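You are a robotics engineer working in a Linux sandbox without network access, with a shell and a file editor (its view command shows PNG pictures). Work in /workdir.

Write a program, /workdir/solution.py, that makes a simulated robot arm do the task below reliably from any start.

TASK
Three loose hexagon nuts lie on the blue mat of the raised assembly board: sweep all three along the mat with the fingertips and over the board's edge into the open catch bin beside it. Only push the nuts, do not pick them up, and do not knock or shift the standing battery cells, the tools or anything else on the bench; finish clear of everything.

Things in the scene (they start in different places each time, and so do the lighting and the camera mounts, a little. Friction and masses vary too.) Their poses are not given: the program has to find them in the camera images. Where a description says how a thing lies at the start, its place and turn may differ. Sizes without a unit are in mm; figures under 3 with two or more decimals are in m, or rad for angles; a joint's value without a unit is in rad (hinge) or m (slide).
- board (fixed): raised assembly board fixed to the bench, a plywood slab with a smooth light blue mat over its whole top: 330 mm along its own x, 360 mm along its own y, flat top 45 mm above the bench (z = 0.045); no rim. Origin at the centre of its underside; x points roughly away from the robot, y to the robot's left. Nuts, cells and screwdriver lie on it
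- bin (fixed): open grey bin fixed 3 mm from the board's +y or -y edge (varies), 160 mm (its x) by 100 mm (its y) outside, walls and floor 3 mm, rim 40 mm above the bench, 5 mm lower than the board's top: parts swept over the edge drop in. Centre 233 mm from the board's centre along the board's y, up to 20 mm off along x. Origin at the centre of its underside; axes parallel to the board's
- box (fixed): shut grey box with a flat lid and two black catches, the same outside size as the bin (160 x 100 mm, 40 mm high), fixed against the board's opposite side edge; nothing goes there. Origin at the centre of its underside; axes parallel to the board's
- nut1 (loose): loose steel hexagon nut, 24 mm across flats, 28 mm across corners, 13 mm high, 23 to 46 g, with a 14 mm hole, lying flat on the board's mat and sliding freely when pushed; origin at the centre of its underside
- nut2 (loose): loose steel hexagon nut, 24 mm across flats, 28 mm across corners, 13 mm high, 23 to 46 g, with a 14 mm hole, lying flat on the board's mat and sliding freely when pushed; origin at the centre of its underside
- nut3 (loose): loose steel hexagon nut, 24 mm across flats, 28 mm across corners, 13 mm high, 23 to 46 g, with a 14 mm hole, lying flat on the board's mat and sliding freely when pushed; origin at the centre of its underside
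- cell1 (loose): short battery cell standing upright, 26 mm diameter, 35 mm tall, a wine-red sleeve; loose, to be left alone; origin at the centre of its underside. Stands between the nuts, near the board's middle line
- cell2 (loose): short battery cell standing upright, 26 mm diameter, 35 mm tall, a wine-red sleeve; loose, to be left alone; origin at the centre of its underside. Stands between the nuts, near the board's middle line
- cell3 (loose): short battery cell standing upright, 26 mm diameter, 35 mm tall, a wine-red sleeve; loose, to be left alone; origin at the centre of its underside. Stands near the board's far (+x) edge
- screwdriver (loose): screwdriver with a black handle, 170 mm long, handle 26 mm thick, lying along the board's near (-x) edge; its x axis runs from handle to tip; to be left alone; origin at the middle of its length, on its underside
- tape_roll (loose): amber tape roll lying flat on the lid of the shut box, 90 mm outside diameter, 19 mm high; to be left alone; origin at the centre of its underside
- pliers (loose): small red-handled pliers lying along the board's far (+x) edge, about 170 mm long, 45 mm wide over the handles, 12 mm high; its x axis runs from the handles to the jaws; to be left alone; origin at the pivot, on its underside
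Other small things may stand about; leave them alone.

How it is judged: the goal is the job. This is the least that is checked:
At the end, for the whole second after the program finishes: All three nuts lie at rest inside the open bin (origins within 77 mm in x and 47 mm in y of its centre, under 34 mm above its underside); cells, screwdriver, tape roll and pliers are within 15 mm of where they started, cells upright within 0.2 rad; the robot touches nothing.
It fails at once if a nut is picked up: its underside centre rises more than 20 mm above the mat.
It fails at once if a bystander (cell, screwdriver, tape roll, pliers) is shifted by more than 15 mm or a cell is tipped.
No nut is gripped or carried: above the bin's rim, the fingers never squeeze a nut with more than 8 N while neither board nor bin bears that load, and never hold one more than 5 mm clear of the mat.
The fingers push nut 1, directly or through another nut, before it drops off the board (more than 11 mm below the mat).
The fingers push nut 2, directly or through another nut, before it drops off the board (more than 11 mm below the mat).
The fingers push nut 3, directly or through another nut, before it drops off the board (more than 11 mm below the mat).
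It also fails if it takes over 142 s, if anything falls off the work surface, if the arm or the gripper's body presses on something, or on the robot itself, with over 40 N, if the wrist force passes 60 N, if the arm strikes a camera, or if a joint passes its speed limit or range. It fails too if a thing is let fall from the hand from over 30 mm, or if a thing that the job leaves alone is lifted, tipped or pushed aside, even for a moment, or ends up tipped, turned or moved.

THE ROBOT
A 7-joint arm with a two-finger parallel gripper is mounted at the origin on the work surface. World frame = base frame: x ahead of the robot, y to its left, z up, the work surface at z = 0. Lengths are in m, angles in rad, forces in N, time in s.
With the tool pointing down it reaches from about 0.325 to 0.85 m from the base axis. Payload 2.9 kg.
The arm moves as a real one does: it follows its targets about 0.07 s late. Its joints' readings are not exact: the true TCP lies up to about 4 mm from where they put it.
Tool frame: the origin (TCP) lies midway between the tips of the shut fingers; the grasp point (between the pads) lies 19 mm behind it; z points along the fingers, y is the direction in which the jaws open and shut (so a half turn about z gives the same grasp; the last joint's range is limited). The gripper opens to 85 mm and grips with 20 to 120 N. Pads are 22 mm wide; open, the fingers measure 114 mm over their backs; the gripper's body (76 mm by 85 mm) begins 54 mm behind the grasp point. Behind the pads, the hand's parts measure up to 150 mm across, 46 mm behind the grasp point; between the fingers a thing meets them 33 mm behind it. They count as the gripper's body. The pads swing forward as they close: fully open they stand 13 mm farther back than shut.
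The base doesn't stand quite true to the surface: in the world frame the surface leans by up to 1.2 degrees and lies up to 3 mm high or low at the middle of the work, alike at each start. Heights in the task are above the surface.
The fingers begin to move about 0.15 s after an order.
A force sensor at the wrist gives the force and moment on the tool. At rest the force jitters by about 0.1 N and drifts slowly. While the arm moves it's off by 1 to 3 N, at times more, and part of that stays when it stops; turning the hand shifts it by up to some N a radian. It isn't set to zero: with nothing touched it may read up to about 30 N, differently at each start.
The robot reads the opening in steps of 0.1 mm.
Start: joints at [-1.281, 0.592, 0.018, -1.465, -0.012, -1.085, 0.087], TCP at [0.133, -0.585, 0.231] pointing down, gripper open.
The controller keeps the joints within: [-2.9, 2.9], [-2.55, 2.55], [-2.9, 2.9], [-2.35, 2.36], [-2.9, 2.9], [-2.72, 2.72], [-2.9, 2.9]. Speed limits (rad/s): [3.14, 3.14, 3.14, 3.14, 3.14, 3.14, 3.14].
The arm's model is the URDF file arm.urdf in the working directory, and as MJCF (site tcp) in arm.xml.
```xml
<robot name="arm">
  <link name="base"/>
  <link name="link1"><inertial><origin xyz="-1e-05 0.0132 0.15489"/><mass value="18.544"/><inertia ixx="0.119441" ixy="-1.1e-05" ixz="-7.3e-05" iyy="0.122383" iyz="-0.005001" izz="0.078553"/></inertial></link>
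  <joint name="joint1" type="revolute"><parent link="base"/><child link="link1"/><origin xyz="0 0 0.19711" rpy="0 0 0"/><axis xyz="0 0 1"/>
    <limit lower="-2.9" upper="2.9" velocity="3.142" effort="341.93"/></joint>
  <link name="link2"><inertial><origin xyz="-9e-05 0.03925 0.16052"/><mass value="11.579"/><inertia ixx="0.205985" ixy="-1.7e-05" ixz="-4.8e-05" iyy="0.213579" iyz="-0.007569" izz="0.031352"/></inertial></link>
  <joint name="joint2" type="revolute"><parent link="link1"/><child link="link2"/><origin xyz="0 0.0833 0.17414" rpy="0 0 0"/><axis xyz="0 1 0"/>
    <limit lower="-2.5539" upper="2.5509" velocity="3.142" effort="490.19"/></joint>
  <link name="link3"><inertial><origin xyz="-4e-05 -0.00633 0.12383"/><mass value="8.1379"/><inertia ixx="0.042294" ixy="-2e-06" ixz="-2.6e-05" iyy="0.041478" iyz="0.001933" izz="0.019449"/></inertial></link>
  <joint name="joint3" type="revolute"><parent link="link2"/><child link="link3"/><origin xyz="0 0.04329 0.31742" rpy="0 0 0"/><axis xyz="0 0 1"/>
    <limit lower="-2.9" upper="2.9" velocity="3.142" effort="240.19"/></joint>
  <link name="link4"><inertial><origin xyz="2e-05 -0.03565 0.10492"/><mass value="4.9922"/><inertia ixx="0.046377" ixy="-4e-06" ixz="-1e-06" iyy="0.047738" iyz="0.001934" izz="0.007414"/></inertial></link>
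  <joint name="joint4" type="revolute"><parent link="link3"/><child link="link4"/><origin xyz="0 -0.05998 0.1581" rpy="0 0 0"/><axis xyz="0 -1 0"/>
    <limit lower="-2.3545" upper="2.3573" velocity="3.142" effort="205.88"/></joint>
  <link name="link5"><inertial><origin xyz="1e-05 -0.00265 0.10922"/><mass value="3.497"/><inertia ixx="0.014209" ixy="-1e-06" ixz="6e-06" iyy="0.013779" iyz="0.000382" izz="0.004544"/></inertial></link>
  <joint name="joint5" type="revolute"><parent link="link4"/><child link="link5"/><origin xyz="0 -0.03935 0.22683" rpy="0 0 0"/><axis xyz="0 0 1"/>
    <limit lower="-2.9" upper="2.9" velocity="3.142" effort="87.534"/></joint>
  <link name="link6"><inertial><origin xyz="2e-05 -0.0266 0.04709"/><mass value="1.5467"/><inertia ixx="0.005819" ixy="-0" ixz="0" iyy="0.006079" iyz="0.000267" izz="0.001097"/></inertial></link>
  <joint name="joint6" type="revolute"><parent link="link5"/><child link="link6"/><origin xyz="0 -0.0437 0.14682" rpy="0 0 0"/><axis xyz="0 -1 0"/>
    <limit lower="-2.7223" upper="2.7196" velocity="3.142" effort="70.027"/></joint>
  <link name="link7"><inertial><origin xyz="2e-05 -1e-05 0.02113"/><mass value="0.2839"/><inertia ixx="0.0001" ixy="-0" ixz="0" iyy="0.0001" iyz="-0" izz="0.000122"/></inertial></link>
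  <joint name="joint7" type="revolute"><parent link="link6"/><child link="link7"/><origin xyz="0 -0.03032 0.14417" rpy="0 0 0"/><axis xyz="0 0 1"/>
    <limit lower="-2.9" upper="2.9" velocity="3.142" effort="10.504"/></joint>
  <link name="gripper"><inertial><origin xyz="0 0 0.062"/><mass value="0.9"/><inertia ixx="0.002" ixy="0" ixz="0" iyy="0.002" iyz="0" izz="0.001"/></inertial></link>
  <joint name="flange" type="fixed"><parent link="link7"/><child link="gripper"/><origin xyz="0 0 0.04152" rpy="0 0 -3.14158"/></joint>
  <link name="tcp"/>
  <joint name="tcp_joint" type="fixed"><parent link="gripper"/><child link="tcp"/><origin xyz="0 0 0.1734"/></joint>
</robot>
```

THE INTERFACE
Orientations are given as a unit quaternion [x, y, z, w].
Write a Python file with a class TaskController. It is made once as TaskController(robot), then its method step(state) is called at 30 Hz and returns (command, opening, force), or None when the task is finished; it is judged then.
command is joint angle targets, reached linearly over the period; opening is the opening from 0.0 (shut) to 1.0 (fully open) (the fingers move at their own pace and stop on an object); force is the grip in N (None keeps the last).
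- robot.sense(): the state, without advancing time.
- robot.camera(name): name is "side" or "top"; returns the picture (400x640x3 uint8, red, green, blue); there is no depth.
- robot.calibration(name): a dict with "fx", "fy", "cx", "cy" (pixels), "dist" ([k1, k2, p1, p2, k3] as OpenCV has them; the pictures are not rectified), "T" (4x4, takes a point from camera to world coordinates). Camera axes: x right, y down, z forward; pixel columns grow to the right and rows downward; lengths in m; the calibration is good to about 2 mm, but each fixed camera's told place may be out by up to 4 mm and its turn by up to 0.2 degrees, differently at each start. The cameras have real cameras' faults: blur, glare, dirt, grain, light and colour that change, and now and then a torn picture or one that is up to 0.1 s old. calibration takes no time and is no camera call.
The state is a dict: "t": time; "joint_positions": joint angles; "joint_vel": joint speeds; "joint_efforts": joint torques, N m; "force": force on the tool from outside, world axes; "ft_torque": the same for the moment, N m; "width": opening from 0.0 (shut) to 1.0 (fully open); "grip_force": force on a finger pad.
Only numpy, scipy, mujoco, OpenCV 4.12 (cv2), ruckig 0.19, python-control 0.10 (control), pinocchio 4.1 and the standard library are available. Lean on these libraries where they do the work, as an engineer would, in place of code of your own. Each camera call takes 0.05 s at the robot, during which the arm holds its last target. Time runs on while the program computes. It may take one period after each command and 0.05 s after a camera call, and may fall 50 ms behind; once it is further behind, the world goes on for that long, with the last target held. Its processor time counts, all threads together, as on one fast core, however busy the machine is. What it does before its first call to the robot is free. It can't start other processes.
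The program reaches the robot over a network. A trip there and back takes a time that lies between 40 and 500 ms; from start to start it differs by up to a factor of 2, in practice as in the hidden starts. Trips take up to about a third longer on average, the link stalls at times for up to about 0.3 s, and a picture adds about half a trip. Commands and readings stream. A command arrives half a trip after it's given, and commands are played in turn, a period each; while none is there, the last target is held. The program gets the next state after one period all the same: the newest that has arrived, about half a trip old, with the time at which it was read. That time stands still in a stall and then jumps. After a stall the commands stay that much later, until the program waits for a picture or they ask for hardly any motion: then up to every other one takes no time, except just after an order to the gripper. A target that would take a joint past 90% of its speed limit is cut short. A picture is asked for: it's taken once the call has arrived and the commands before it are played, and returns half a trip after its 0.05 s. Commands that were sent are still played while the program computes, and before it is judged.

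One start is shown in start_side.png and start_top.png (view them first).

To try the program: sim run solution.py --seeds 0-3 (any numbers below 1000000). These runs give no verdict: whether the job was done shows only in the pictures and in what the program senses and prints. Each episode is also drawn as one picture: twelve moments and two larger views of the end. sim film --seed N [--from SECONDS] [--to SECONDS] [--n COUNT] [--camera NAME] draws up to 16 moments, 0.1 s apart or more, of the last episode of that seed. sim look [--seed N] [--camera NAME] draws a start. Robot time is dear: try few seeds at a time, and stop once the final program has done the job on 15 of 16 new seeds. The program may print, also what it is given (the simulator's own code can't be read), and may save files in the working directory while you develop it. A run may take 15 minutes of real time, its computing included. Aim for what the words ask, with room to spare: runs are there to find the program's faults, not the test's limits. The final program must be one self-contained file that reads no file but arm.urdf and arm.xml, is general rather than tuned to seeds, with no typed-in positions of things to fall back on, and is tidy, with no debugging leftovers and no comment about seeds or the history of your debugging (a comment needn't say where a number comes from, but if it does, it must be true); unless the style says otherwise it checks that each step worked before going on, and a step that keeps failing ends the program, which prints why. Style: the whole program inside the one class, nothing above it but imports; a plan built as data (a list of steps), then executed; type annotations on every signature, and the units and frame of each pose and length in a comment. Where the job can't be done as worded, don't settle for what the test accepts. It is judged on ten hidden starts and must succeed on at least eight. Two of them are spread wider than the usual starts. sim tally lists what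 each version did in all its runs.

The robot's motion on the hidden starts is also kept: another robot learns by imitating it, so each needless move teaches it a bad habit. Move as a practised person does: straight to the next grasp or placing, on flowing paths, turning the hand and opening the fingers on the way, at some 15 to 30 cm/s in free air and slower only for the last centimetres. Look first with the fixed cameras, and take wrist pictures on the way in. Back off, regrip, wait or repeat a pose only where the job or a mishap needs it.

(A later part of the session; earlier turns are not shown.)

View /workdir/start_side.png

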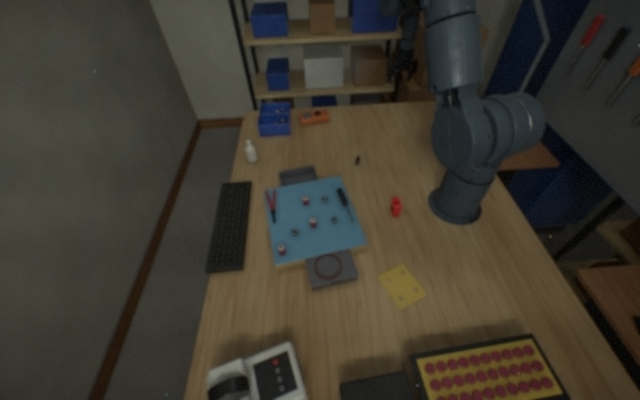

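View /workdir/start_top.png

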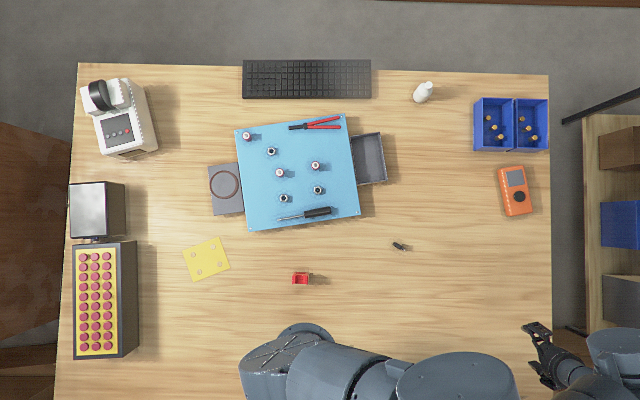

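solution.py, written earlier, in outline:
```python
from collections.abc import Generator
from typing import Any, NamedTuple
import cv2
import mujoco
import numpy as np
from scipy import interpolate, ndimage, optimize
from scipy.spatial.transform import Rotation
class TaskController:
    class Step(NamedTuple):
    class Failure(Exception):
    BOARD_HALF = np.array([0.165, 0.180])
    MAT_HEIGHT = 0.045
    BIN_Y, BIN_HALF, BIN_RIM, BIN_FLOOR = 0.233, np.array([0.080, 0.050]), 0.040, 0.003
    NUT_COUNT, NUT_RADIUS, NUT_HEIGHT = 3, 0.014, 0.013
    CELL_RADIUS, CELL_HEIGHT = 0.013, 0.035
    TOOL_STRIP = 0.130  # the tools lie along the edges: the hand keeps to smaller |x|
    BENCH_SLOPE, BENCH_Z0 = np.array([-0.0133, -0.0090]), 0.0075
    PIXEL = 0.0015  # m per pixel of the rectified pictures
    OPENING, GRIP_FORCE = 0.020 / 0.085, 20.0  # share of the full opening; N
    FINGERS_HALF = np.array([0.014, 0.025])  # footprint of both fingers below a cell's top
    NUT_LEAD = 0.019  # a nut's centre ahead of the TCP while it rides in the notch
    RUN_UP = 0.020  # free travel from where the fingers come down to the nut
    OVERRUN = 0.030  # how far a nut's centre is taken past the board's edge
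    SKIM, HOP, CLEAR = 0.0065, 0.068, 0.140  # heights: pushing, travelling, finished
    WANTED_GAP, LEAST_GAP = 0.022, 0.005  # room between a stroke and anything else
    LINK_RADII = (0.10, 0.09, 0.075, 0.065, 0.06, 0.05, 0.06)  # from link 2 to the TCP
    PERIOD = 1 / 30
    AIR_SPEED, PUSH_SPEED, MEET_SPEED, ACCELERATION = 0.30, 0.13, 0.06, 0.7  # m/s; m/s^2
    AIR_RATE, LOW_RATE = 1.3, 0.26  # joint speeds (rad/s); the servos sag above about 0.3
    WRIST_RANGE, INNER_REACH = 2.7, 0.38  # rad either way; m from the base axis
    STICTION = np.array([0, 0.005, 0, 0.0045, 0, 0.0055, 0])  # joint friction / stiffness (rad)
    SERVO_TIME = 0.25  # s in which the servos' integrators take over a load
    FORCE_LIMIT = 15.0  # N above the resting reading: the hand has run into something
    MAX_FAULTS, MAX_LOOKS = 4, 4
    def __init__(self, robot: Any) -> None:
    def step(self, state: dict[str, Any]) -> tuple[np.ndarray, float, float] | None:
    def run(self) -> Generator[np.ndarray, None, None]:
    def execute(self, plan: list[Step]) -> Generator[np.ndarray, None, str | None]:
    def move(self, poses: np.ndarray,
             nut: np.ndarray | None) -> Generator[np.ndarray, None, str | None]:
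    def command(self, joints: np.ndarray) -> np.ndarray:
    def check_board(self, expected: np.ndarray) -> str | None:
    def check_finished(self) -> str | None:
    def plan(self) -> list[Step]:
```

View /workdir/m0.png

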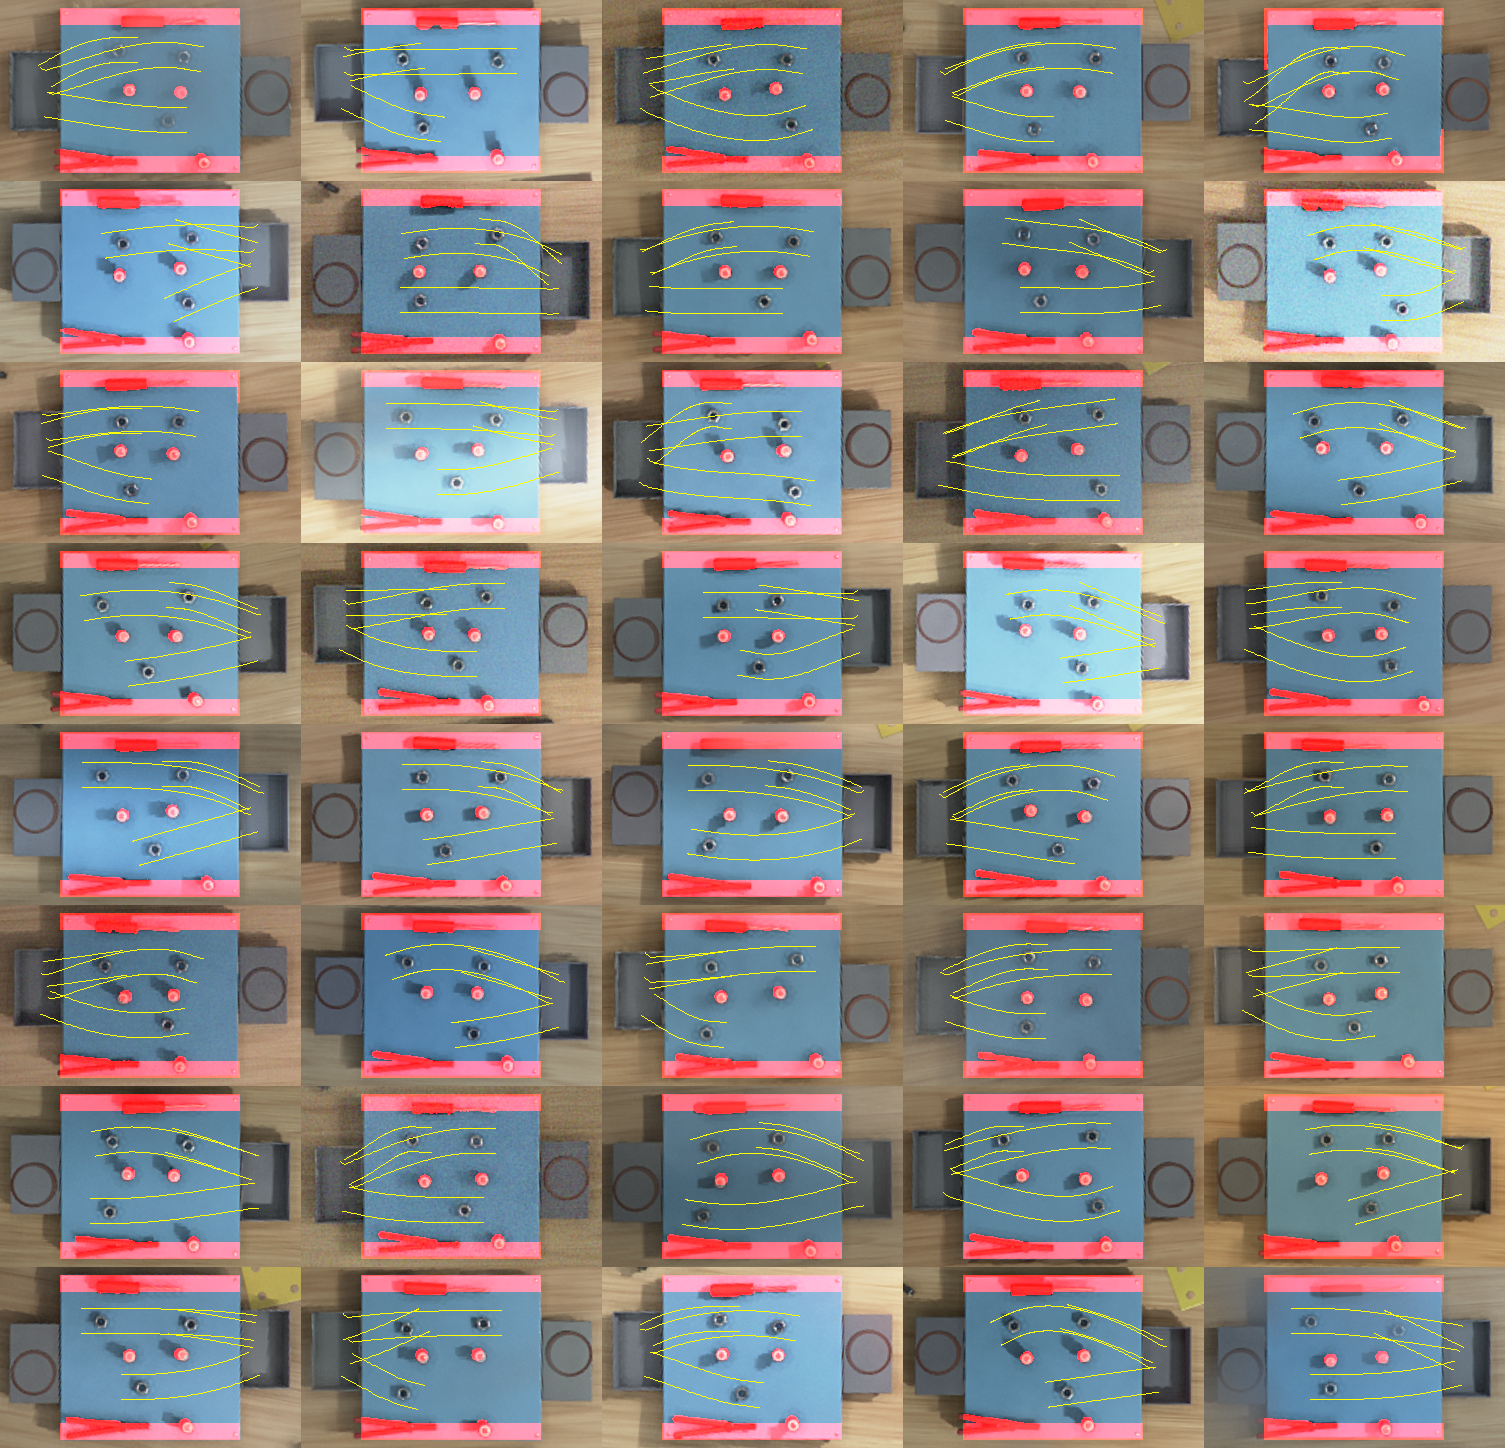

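```bash
cd /workdir; python - <<'E'
s=open('solution.py').read()
s=s.replace("""> 0.13
        for part""","""> 0.13
        marked &= np.abs(self.mat_grid[..., 1]) < self.BOARD_HALF[1] - 0.012
        for part""")
open('solution.py','w').write(s)
E
cat > wrap.txt <<'E'

import pickle, time
_Base = TaskController
class _R:
    def __init__(s, r, c): s.r, s.c = r, c
    def calibration(s, n): return s.r.calibration(n)
    def camera(s, n):
        im = s.r.camera(n); s.c.pics.append((n, im, s.c.joints.copy(), len(s.c.log))); return im
class TaskController(_Base):
    def __init__(s, robot):
        s.pics, s.log = [], []
        super().__init__(_R(robot, s))
    def step(s, st):
        out = super().step(st)
        s.log.append([st['t'], *st['joint_positions'], *s.joints, *st['force'], st['width'], st['grip_force']])
        if out is None:
            fn='data/r%d.pkl' % time.time_ns()
            pickle.dump(dict(log=s.log, pics=s.pics, cal=s.cameras, board=s.board, board_top=s.board_top, bin=s.bin), open(fn, 'wb'))
            print(fn, (s.board-s.board_top).round(4), len(s.pics))
        return out
E
cat solution.py wrap.txt > dbg.py; sim run dbg.py --seeds 0-2
cat > ar.py <<'E'
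import pickle,glob,sys,numpy as np,cv2,matplotlib.pyplot as p
from solution import TaskController as T
fs=sorted(glob.glob('data/r*'))[-int(sys.argv[1]):]
f,a=p.subplots(len(fs),2,figsize=(20,3.5*len(fs)),squeeze=False);rows=[]
for i,fn in enumerate(fs):
    D=pickle.load(open(fn,'rb'));L=np.array(D['log'])
    class R:
        def calibration(s,n): return D['cal'][n]
    c=T(R());c.board=D['board'];c.board_top=D['board_top'];c.bin=D['bin']
    H=np.array([c.hand_pose(q) for q in L[:,1:8]]);C=np.array([c.hand_pose(q) for q in L[:,8:15]])
    Cl=C[C[:,2]<.04];Cl=np.linspace(Cl[:-1],Cl[1:],8).reshape(-1,4)
    e=c.distances(H[:,:2],Cl[:,:2]);e[H[:,2]>.03]=np.nan
    a[i,0].plot(L[:,0],H[:,2]*1e3,'.-');a[i,0].plot(L[:,0],e*1e3);a[i,0].set_ylim(0,20);a[i,0].grid()
    a[i,1].plot(L[:,0],L[:,15:18]-L[0,15:18]);a[i,1].plot(L[:,0],L[:,19],'k')
    print(fn,'hmin %.1f'%(H[:,2].min()*1e3),'lat %.1f'%(np.nanmax(e)*1e3),'F %.1f'%np.linalg.norm(L[:,15:18]-L[0,15:18],axis=1).max())
    row=[]
    for n,im,q,k in D['pics']:
        if n!='top':continue
        G=c.grid((-.2,-.32),(.2,.32),.0016);t=c.rectify(im,n,c.to_world(c.board_top,G),.045)[...,::-1].copy()
        g=G[::4,::4];h=c.hidden(g.reshape(-1,2),.045,q).reshape(g.shape[:2]);t[::4,::4][h]=(0,255,255);row.append(t)
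    row=(row+[row[0]*0]*5)[:5];rows.append(np.hstack(row))
p.tight_layout();p.savefig('m0.png');cv2.imwrite('m1.png',np.vstack(rows))
E
python ar.py 3
```

View /workdir/m0.png

View /workdir/m1.png

```text
seed 0: ran (26.6 s, 0.08 s of it while the program computed)
  peaks (forces smoothed over 0.04 s; joint_speed as a share of its limit): {'wrist_N': 6.12, 'joint_speed': 0.34}
  printed:
    Done: all nuts are in the bin.
    data/r1799216389380544736.pkl [-0.0024  0.001   0.    ] 6
seed 1: ran (22.19 s, 0.05 s of it while the program computed)
  peaks (forces smoothed over 0.04 s; joint_speed as a share of its limit): {'wrist_N': 6.79, 'joint_speed': 0.31}
  printed:
    Done: all nuts are in the bin.
    data/r1799216381836859352.pkl [ 0.0013 -0.001   0.    ] 6
seed 2: ran (24.9 s)
  peaks (forces smoothed over 0.04 s; joint_speed as a share of its limit): {'wrist_N': 6.54, 'joint_speed': 0.3}
  printed:
    Done: all nuts are in the bin.
    data/r1799216385665047118.pkl [0.0011 0.0022 0.    ] 7
seed 0 drawn, picture: /workdir/pics/film_8_0.png
seed 1 drawn, picture: /workdir/pics/film_8_1.png
seed 2 drawn, picture: /workdir/pics/film_8_2.png
3 run
data/r1799216381836859352.pkl hmin 3.7 lat 3.4 F 8.5
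data/r1799216385665047118.pkl hmin 3.0 lat 4.1 F 7.8
data/r1799216389380544736.pkl hmin 3.5 lat 4.3 F 9.2
```

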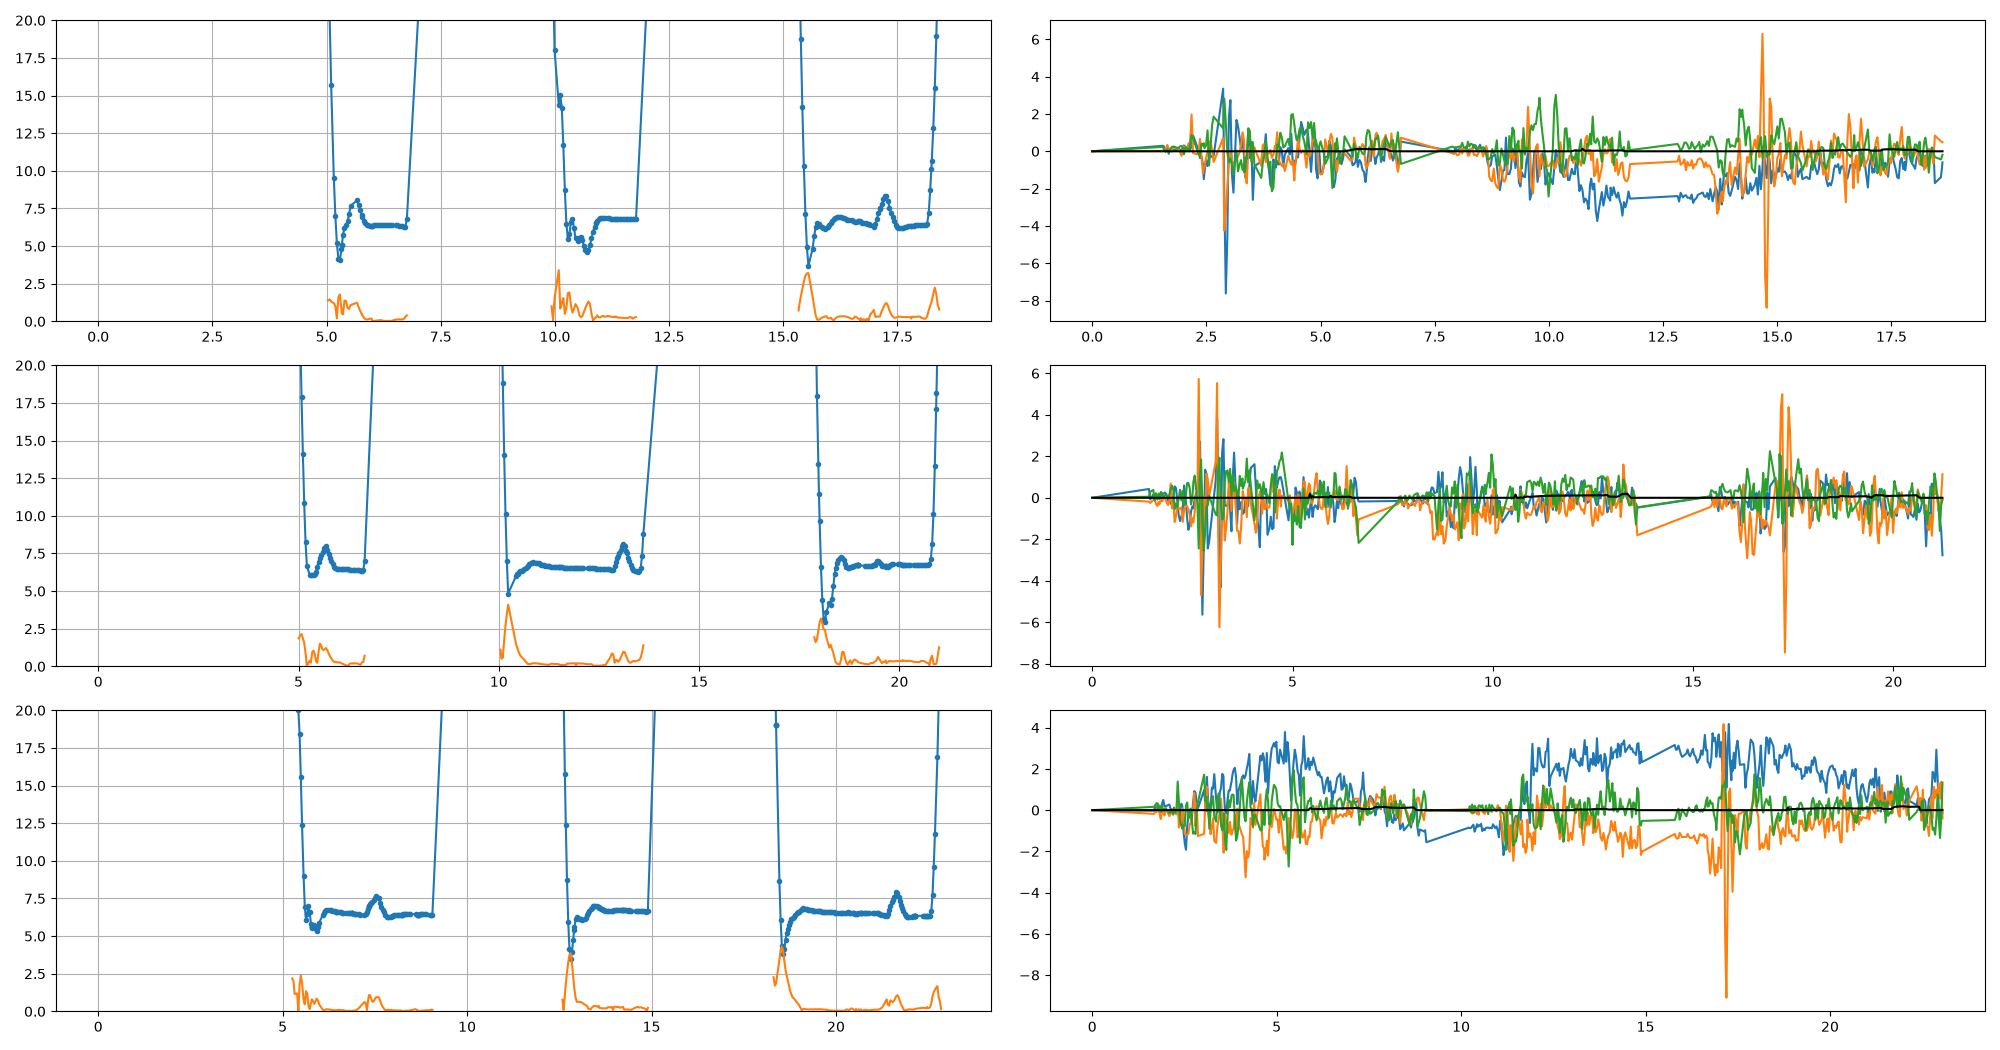

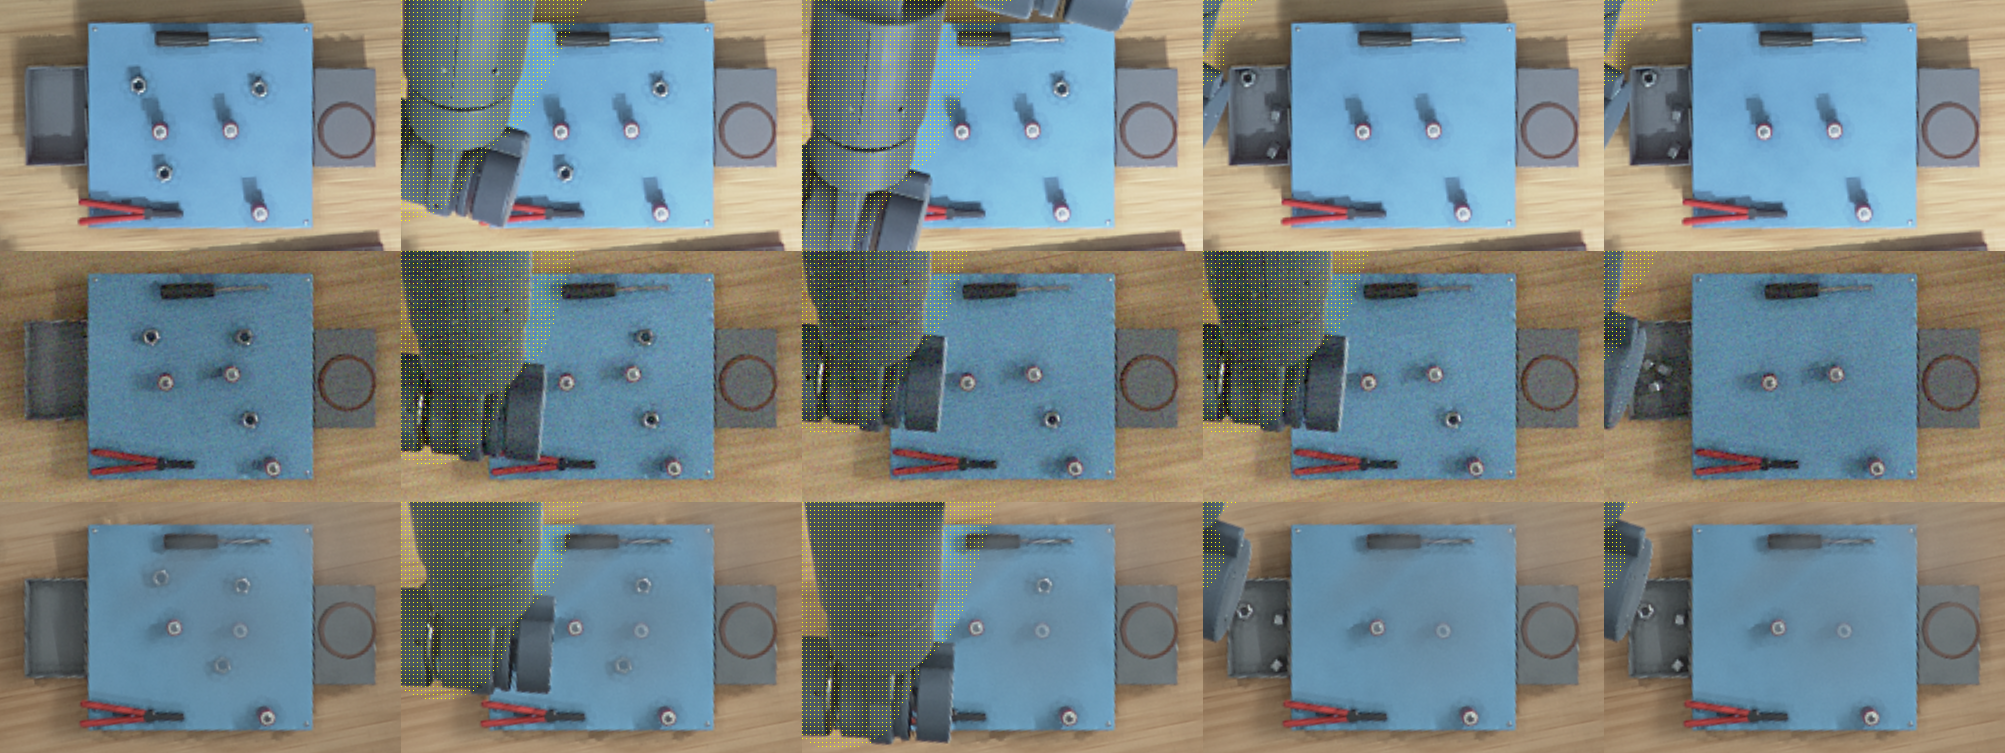

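```bash
cd /workdir; cat > ag.py <<'E'
import pickle,glob,sys,numpy as np,cv2,matplotlib.pyplot as p
from solution import TaskController as T
fs=sorted(glob.glob('data/r*'))[-int(sys.argv[1]):]
f,a=p.subplots(len(fs),2,figsize=(20,3*len(fs)),squeeze=False)
for i,fn in enumerate(fs):
    D=pickle.load(open(fn,'rb'));L=np.array(D['log'])
    class R:
        def calibration(s,n): return D['cal'][n]
    c=T(R());H=np.array([c.hand_pose(q) for q in L[:,1:8]]);B=c.to_board(D['board'],H[:,:2])
    a[i,0].plot(L[:,0],L[:,19],'.-')
    y=B[:,1]*np.sign(D['bin'][1])+.019;y[H[:,2]>.015]=np.nan
    a[i,1].plot(y,L[:,19],'.-');a[i,1].grid()
p.tight_layout();p.savefig('m0.png')
E
python ag.py 3; sim film --seed 1 --from 5 --to 7.4 --n 12 --camera side
```

View /workdir/m0.png

View /workdir/pics/film_8_2.png

```text
picture: /workdir/pics/part_0_1.png
```

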